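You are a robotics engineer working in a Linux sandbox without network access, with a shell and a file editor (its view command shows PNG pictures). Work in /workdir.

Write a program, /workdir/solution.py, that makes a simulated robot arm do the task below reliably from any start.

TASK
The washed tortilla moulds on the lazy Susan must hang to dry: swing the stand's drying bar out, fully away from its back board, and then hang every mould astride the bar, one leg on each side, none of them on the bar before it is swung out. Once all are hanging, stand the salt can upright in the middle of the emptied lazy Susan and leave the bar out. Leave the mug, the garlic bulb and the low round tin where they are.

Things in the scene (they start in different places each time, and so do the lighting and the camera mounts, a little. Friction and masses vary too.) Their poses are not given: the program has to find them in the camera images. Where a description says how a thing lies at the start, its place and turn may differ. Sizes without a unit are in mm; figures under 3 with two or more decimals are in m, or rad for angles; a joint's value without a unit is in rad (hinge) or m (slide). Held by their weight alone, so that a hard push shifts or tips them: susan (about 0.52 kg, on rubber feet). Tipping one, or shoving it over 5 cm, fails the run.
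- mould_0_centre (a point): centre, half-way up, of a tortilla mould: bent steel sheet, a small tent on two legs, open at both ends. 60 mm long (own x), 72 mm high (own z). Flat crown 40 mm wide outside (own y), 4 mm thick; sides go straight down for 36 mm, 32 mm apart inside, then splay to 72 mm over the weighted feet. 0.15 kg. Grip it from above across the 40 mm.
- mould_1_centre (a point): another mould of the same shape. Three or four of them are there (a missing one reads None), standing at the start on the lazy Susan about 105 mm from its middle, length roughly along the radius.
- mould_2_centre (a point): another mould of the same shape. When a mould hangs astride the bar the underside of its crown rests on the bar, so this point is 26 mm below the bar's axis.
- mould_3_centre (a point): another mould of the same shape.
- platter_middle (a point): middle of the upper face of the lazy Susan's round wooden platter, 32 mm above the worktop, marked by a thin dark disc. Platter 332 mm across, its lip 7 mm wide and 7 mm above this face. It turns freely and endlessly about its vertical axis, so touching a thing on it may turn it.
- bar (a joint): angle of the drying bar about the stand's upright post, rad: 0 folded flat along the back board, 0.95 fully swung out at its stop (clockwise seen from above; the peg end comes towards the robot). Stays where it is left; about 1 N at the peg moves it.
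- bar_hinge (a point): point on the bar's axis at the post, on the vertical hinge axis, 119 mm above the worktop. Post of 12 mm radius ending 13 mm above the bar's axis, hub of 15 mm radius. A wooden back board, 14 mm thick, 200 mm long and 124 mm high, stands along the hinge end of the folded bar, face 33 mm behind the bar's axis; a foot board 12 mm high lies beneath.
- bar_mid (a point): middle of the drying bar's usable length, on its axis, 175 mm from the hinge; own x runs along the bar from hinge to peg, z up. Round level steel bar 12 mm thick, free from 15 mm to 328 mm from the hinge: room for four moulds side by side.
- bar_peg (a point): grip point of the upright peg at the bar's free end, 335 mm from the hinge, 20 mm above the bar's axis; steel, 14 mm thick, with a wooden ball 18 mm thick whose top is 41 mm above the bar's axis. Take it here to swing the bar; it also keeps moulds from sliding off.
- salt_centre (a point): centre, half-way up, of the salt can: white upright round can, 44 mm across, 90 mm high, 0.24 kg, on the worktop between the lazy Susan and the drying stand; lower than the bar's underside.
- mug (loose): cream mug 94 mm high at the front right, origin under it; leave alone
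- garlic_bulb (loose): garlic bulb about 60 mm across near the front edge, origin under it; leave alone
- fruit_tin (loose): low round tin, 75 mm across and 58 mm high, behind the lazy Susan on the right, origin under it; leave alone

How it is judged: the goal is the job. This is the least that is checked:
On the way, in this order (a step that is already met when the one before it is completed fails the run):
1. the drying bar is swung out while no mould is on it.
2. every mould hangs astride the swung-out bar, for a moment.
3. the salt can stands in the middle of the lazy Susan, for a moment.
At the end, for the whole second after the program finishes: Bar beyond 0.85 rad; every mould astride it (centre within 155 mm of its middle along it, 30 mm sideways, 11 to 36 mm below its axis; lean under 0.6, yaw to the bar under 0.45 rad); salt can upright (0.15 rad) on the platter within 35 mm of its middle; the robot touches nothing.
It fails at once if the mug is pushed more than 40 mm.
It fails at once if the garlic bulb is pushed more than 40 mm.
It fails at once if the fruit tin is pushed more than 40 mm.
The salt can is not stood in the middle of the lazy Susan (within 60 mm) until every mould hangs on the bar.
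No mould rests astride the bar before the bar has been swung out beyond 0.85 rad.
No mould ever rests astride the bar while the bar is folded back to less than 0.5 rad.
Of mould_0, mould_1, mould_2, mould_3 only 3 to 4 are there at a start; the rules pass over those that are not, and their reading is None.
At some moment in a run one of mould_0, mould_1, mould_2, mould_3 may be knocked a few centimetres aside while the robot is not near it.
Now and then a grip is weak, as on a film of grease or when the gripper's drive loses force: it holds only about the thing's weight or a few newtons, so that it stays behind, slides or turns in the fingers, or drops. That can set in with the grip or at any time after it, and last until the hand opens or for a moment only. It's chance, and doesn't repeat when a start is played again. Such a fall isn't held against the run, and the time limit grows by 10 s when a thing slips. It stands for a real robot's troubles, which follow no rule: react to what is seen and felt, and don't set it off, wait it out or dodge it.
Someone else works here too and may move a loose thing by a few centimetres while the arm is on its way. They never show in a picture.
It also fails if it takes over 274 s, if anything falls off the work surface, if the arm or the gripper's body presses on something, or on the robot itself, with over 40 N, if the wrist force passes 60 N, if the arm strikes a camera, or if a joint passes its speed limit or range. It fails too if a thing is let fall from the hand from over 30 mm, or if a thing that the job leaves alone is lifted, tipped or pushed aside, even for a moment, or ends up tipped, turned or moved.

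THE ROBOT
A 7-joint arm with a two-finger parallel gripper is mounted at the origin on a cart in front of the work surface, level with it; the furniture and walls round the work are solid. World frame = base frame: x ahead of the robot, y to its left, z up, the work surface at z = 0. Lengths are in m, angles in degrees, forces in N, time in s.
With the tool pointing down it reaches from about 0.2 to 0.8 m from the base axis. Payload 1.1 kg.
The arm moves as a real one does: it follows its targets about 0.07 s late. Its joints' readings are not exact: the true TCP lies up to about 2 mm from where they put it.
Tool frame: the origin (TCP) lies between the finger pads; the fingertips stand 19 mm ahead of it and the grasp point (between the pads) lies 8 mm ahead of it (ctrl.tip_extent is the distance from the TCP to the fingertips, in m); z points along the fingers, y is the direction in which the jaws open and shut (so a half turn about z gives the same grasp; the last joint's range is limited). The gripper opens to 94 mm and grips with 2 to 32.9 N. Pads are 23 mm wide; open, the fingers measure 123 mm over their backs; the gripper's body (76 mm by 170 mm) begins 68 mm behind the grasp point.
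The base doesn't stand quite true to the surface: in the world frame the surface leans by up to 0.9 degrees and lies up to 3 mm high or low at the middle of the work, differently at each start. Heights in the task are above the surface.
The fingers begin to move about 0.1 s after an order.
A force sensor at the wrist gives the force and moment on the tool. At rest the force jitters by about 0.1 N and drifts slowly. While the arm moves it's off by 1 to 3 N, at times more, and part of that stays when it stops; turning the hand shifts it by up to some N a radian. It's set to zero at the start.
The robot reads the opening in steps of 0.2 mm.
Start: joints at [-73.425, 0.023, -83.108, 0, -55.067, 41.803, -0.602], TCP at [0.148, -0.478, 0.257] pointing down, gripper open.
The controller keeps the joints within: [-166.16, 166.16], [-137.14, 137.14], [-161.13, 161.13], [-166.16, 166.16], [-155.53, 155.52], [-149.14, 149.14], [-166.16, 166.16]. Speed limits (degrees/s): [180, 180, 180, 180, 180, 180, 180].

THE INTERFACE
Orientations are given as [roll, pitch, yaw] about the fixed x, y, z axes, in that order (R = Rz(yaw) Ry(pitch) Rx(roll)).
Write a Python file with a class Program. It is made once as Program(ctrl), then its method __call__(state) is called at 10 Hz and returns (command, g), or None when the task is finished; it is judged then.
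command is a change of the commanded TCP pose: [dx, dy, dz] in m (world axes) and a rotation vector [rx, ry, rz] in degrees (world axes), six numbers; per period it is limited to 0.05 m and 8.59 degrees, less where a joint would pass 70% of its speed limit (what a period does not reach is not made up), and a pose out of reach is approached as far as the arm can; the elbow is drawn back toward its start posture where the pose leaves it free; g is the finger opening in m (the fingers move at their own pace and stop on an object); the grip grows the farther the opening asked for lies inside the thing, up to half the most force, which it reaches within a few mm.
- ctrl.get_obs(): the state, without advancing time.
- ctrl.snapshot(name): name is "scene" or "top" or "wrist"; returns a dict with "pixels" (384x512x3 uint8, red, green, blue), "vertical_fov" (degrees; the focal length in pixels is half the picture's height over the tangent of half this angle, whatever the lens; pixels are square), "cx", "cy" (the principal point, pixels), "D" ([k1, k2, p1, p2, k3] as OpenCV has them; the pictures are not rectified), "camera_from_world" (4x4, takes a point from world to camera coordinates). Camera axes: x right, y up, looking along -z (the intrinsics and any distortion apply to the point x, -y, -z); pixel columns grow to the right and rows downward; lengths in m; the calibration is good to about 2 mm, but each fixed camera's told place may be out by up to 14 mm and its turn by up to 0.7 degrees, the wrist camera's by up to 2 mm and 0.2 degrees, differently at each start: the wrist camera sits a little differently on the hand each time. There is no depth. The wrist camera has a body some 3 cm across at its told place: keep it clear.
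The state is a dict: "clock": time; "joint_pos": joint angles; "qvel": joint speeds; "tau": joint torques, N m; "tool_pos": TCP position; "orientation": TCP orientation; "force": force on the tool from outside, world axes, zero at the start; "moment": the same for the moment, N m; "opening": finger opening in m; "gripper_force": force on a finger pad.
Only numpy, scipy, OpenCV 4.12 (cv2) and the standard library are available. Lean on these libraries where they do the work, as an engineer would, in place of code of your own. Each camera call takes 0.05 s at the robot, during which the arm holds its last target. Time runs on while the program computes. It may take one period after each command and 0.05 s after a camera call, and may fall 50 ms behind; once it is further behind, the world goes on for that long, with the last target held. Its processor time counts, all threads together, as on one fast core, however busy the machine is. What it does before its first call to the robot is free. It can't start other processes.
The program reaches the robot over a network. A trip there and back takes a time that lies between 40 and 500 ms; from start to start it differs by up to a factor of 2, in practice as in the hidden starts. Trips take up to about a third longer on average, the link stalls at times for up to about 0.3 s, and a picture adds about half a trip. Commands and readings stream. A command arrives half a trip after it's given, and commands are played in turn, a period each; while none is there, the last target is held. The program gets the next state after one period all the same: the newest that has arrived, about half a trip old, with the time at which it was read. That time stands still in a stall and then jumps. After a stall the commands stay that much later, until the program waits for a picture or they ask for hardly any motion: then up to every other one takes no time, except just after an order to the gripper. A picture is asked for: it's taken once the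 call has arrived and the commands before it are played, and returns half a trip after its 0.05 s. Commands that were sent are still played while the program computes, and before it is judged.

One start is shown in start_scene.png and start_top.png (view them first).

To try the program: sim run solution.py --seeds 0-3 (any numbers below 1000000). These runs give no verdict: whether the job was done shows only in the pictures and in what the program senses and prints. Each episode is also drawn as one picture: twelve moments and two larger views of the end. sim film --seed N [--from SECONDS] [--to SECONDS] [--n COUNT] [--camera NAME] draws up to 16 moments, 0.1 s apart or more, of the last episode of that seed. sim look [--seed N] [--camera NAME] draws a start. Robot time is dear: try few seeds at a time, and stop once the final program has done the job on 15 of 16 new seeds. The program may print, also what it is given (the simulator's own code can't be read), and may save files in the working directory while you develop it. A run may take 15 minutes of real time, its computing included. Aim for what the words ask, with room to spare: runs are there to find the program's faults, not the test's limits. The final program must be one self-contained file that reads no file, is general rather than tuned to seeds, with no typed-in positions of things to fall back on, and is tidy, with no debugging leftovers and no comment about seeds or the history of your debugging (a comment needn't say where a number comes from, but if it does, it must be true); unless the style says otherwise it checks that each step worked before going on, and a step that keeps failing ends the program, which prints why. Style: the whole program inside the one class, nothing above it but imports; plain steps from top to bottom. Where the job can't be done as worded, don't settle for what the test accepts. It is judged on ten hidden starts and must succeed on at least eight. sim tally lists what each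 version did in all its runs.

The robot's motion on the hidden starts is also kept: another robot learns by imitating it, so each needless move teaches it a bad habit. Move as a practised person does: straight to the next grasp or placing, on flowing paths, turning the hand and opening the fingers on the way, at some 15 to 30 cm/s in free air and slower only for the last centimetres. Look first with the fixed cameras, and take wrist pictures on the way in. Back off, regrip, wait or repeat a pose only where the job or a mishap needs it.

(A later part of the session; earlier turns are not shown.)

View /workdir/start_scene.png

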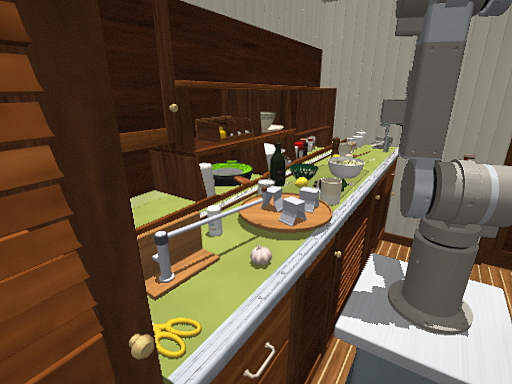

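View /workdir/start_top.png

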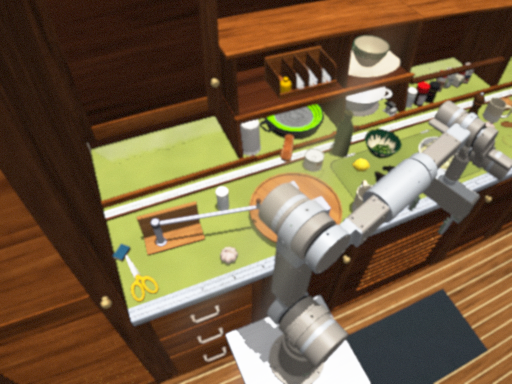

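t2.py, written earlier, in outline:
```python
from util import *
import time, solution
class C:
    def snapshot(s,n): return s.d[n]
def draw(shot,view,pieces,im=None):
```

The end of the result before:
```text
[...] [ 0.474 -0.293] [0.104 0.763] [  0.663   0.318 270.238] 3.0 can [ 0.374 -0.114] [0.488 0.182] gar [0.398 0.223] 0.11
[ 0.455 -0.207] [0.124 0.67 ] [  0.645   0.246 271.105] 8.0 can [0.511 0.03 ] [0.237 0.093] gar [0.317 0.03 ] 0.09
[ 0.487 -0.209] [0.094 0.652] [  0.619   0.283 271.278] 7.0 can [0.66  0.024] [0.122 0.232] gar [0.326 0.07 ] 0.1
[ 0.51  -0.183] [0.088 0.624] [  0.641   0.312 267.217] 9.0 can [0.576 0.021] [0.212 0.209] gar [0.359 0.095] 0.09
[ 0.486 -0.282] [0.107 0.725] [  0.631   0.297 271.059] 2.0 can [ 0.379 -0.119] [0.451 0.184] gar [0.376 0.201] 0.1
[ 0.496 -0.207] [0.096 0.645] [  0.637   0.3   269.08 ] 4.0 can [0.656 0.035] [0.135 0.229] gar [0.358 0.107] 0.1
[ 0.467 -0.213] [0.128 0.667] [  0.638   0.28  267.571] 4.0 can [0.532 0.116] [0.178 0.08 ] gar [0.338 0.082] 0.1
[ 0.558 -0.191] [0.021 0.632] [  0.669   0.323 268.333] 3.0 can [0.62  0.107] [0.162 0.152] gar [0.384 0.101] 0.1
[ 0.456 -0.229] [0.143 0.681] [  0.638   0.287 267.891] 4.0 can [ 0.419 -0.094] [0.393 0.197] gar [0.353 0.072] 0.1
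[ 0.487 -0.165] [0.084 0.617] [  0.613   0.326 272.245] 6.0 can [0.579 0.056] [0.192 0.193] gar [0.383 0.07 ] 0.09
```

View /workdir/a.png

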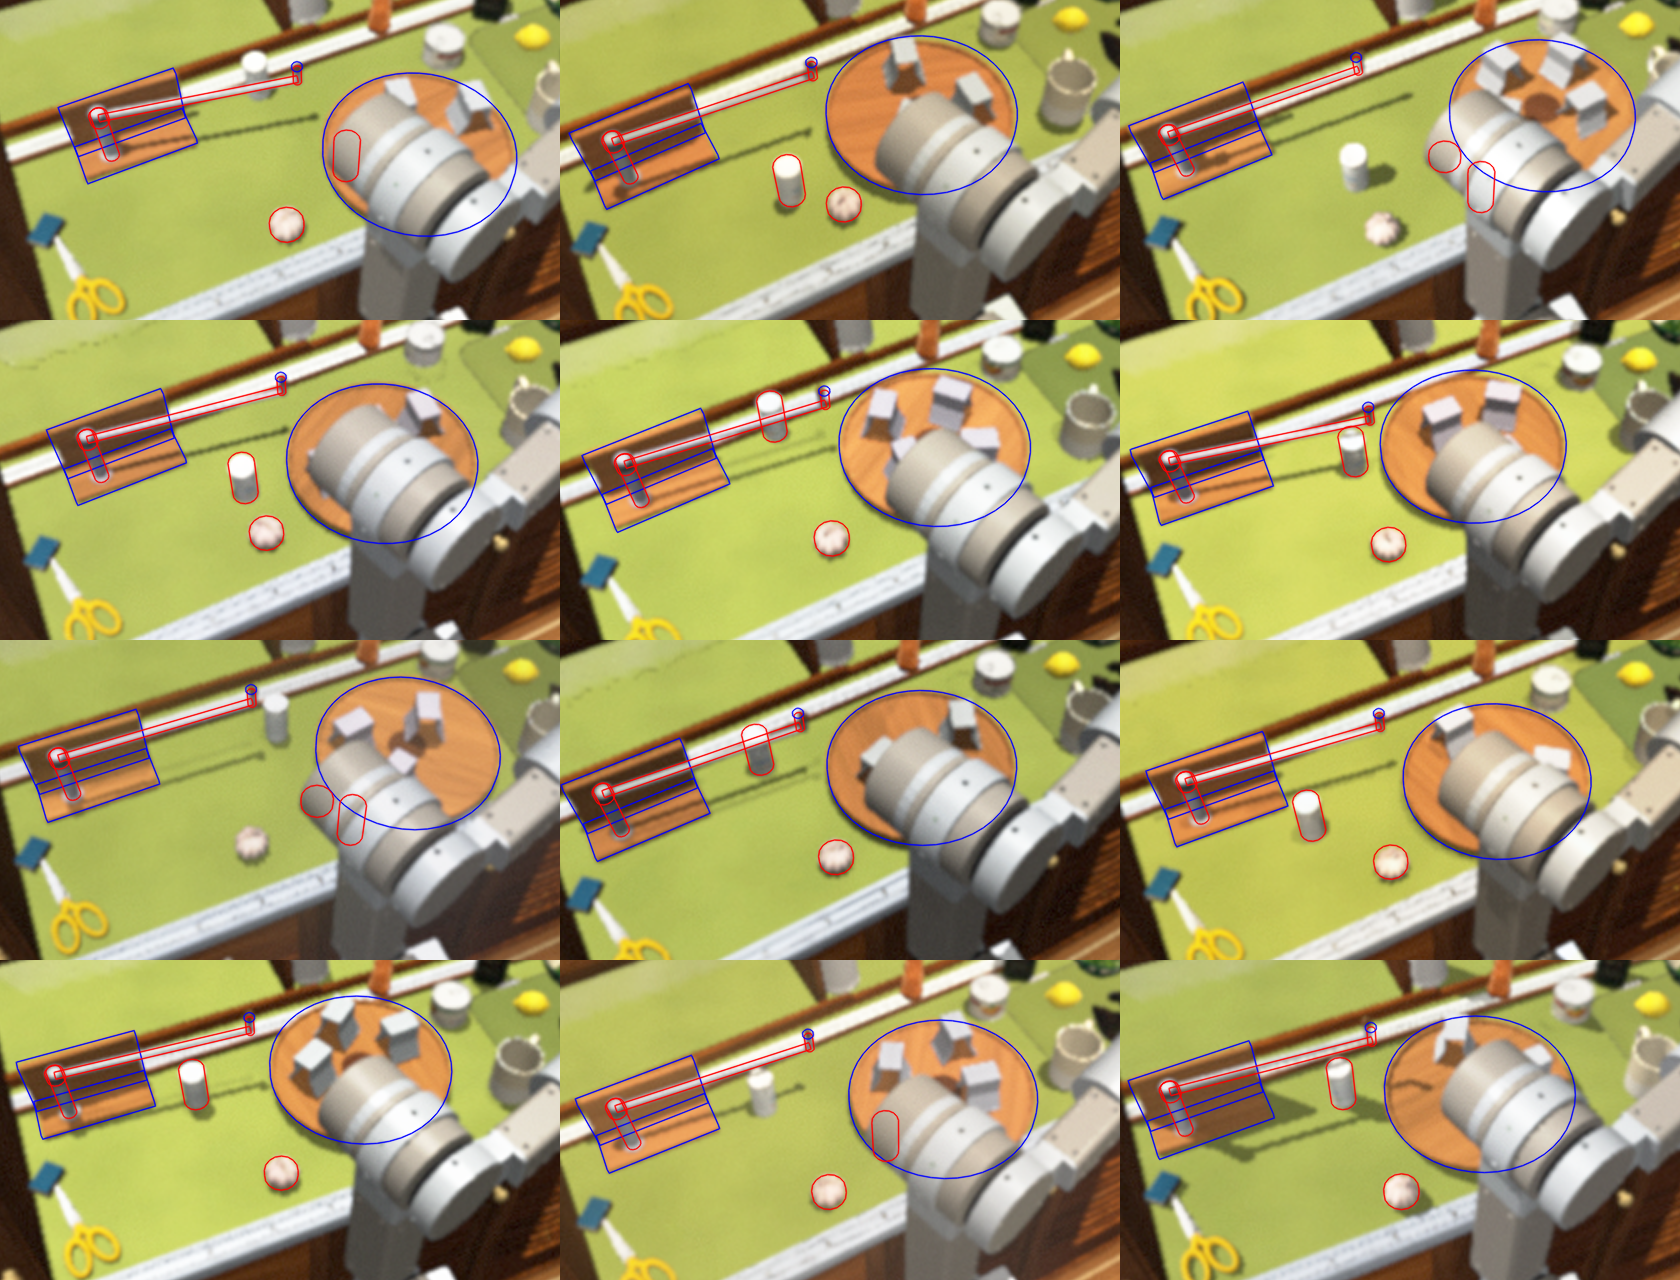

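```bash
cd /workdir; cat >> solution.py <<'E'

    def agreement(self, view, pieces):
        """The share of a grey thing's outline that is seen, and the pixels against it per pixel for it."""
        inside, votes = self.mask(view, pieces), view.votes[self.GREY]
        around = self.mask(view, pieces, grow=6) & ~self.mask(view, pieces, grow=1)
        support = np.count_nonzero(votes[inside] > 0)
        against = np.count_nonzero(votes[inside] < 0) + np.count_nonzero(votes[around] > 0)
        outline = cv2.convexHull(self.project(view, np.vstack([corners for _, corners in pieces])).astype(np.float32))
        return support / cv2.contourArea(outline), against / max(support, 1)
E
cat > t3.py <<'E'
from t2 import *
ims=[]
for f in sorted(glob.glob('data/s_*')):
    pics,log=pickle.load(open(f,'rb'))
    c.d={'top':pics[1]}; top=P.picture('top')
    b=lambda q:P.shape('platter',q)
    ev=P.evidence(top,P.worktop())
    pl=P.fit([ev],b,[.48,-.22,0,0,0,0],[.03,.03,0,0,0,0]); print('top',pl)
    w=[p for p in pics if p['name']=='wrist']
    for k in [0,1,2,3,10,11,12,13]:
        c.d={'wrist':w[k]}; t=time.process_time(); v=P.picture('wrist')
        ev=P.evidence(v,P.worktop())
        p2=P.fit([ev],b,pl,[.01,.01,0,0,0,0]); p3=P.fit([ev],b,p2,[.003,.003,.003,0,0,0])
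        t1=time.process_time()
        zone=b(p2)+b(p2+[0,0,.05,0,0,0])
        found=[];known=[]
        for _ in range(5):
            ev=P.evidence(v,b(p2),known)
            dist=cv2.distanceTransform((ev.votes[1]>0).astype(np.uint8),cv2.DIST_L2,3)
            _,r,_,px=cv2.minMaxLoc(dist)
            if r<12: break
            x=P.unproject(v,px,.075); x[2]=.068
            bm=lambda q:P.shape('mould',q)
            ev=P.evidence(v,zone,known)
            cands=[P.fit([ev],bm,[*x,yaw,0,0],[.01,.01,0,20,0,0],.15) for yaw in (0,45,90,135)]
            q=max(cands,key=lambda q:P.score([ev],bm(q)))
            q=P.fit([ev],bm,q,[.004,.004,0,6,0,0])
            found.append(q); known+=bm(q)
        t2=time.process_time()
        print(k,p2[:2],p3[:3],round(t1-t,3),round(t2-t1,3))
        for i,q in sorted(enumerate(found),key=lambda a:a[1][1]):
            ev=P.evidence(v,zone,sum([bm(o) for j,o in enumerate(found) if j!=i],[]))
            print('      ',(q[:2]*1000).round(1),round(q[3]%180,1),np.array(P.agreement(ev,bm(q))))
        ims.append(cv2.resize(draw(w[k],v,b(p2)+known),None,fx=.5,fy=.5,interpolation=cv2.INTER_AREA)[:260])
cv2.imwrite('a.png',tile(ims,4))
E
python3 t3.py
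```

View /workdir/a.png

```text
top [ 0.455 -0.21   0.     0.     0.     0.   ]
0 [ 0.452 -0.197] [ 0.456 -0.198 -0.005] 0.02 0.126
       [ 477.5 -290. ] 174.6 [0.866 0.03 ]
       [ 376. -210.] 166.8 [0.705 0.037]
       [ 487.1 -191. ] 93.9 [0.873 0.064]
       [453.7 -96.8] 92.2 [0.733 0.062]
1 [ 0.452 -0.197] [ 0.456 -0.198 -0.006] 0.02 0.084
       [ 476.6 -289.5] 175.0 [0.961 0.046]
       [ 487.9 -190.1] 93.8 [0.936 0.036]
       [453.7 -97. ] 92.7 [0.768 0.053]
2 [ 0.452 -0.197] [ 0.455 -0.198 -0.005] 0.02 0.084
       [ 477.3 -288.9] 174.9 [0.963 0.051]
       [ 487.9 -190.4] 94.4 [0.948 0.029]
       [453.5 -96.8] 93.0 [0.742 0.047]
3 [ 0.453 -0.199] [ 0.455 -0.199 -0.005] 0.021 0.109
       [ 468.2 -276.4] 73.7 [0.17 0.11]
       [ 488.7 -190.8] 95.0 [0.862 0.04 ]
       [453.3 -97.2] 94.7 [0.447 0.026]
10 [ 0.455 -0.202] [ 0.456 -0.201 -0.004] 0.02 0.03
       [454.2 -97.7] 91.8 [0.968 0.036]
11 [ 0.454 -0.203] [ 0.456 -0.201 -0.005] 0.02 0.093
       [ 377.9 -212.4] 168.4 [0.748 0.028]
       [ 488.9 -191.3] 93.4 [0.585 0.018]
       [454.4 -97.3] 92.8 [0.926 0.023]
12 [ 0.455 -0.196] [ 0.456 -0.197 -0.005] 0.02 0.088
       [ 478.3 -289.3] 174.8 [0.963 0.041]
       [ 377.2 -209.1] 167.3 [0.397 0.061]
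       [ 489.1 -188.9] 93.2 [0.761 0.021]
13 [ 0.455 -0.197] [ 0.457 -0.197 -0.005] 0.02 0.092
       [ 478.3 -289.3] 175.0 [0.964 0.04 ]
       [ 377.3 -209.3] 166.9 [0.497 0.062]
       [ 489.2 -189.1] 93.5 [0.717 0.018]
top [ 0.487 -0.211  0.     0.     0.     0.   ]
0 [ 0.507 -0.209] [ 0.506 -0.209 -0.001] 0.017 0.127
       [ 552.9 -269.9] 37.0 [0.179 0.025]
       [ 434.5 -253.3] 66.6 [0.99  0.018]
       [ 578.2 -143.4] 140.3 [0.834 0.01 ]
       [ 462.2 -134. ] 175.4 [0.973 0.039]
1 [ 0.506 -0.21 ] [ 0.506 -0.21  -0.001] 0.017 0.119
       [ 553.4 -269.9] 38.8 [0.269 0.022]
       [ 434.4 -253.4] 67.2 [0.991 0.018]
       [ 577.7 -144.1] 141.4 [0.857 0.029]
       [ 462.6 -134.7] 174.5 [0.975 0.034]
2 [ 0.506 -0.21 ] [ 0.505 -0.21  -0.001] 0.019 0.118
       [ 552.9 -269.9] 39.2 [0.522 0.017]
       [ 434.1 -253.6] 66.6 [0.777 0.022]
       [ 577.6 -144.6] 140.9 [0.807 0.026]
       [ 462.5 -134.3] 174.5 [0.951 0.039]
3 [ 0.505 -0.21 ] [ 0.505 -0.21  -0.   ] 0.02 0.103
       [ 552.6 -269.7] 38.5 [0.959 0.026]
       [ 577.4 -145.2] 140.2 [0.912 0.02 ]
       [ 461.  -134.1] 175.2 [0.493 0.022]
10 [ 0.506 -0.211] [ 0.507 -0.211 -0.003] 0.02 0.064
       [ 577.4 -145.6] 141.4 [0.777 0.048]
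       [ 463.4 -136.8] 176.0 [0.705 0.028]
11 [ 0.506 -0.212] [ 0.506 -0.211 -0.001] 0.018 0.092
       [ 435.5 -256.6] 68.6 [0.116 0.012]
       [ 577.3 -145.2] 140.6 [0.827 0.05 ]
       [ 463.1 -135.9] 175.6 [0.986 0.018]
12 [ 0.506 -0.208] [ 0.507 -0.209 -0.002] 0.02 0.123
       [ 553.3 -269.4] 38.3 [0.911 0.033]
       [ 434.7 -253.1] 66.8 [0.996 0.015]
       [ 578.2 -142.4] 140.5 [0.489 0.005]
       [ 462.8 -132.3] 174.5 [0.147 0.003]
13 [ 0.506 -0.208] [ 0.507 -0.209 -0.001] 0.022 0.135
       [ 553.  -269.6] 39.2 [0.9   0.036]
       [ 435.  -252.8] 66.5 [0.994 0.013]
       [ 578.3 -142.7] 140.5 [0.339 0.008]
       [ 462.  -132.4] 176.0 [0.119 0.001]
top [ 0.475 -0.293  0.     0.     0.     0.   ]
0 [ 0.466 -0.297] [ 0.465 -0.294 -0.006] 0.016 0.09
       [ 410.3 -341.5] 94.8 [0.887 0.055]
       [ 556.7 -258.7] 12.9 [0.127 0.022]
       [ 441.1 -203.7] 136.4 [0.938 0.055]
1 [ 0.465 -0.297] [ 0.464 -0.296 -0.006] 0.017 0.12
       [ 522.5 -373.3] 97.8 [0.026 0.232]
       [ 409.7 -342.1] 92.5 [0.841 0.07 ]
       [ 556.9 -259.7] 13.8 [0.213 0.013]
       [ 440.3 -203.7] 137.4 [0.934 0.045]
2 [ 0.465 -0.297] [ 0.465 -0.296 -0.007] 0.019 0.116
       [ 523.4 -376.2] 18.3 [0.422 0.004]
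       [ 412.  -342.2] 92.1 [0.767 0.089]
       [ 557.6 -259.3] 14.3 [0.472 0.018]
       [ 441.4 -204.4] 136.9 [0.818 0.053]
3 [ 0.464 -0.298] [ 0.464 -0.297 -0.005] 0.022 0.106
       [ 522.  -377.2] 20.3 [0.441 0.025]
       [ 556.2 -259.2] 14.5 [0.958 0.049]
       [ 439.8 -203.8] 137.4 [0.221 0.01 ]
10 [ 0.467 -0.301] [ 0.467 -0.301  0.   ] 0.016 0.002
11 [ 0.466 -0.299] [ 0.468 -0.299 -0.005] 0.019 0.035
       [ 443.4 -206.7] 136.9 [0.501 0.063]
12 [ 0.464 -0.295] [ 0.463 -0.294  0.001] 0.016 0.089
       [ 411.8 -342.5] 95.5 [0.35  0.043]
       [ 557.4 -257.6] 14.8 [0.852 0.05 ]
       [ 442.2 -201.8] 137.2 [0.444 0.05 ]
13 [ 0.464 -0.294] [ 0.466 -0.294 -0.005] 0.02 0.117
       [ 534.  -376.5] 158.4 [0.026 0.58 ]
       [ 412.  -342.7] 95.8 [0.303 0.037]
       [ 557.1 -257.9] 14.9 [0.842 0.051]
       [ 442.6 -201.4] 137.0 [0.465 0.046]
```

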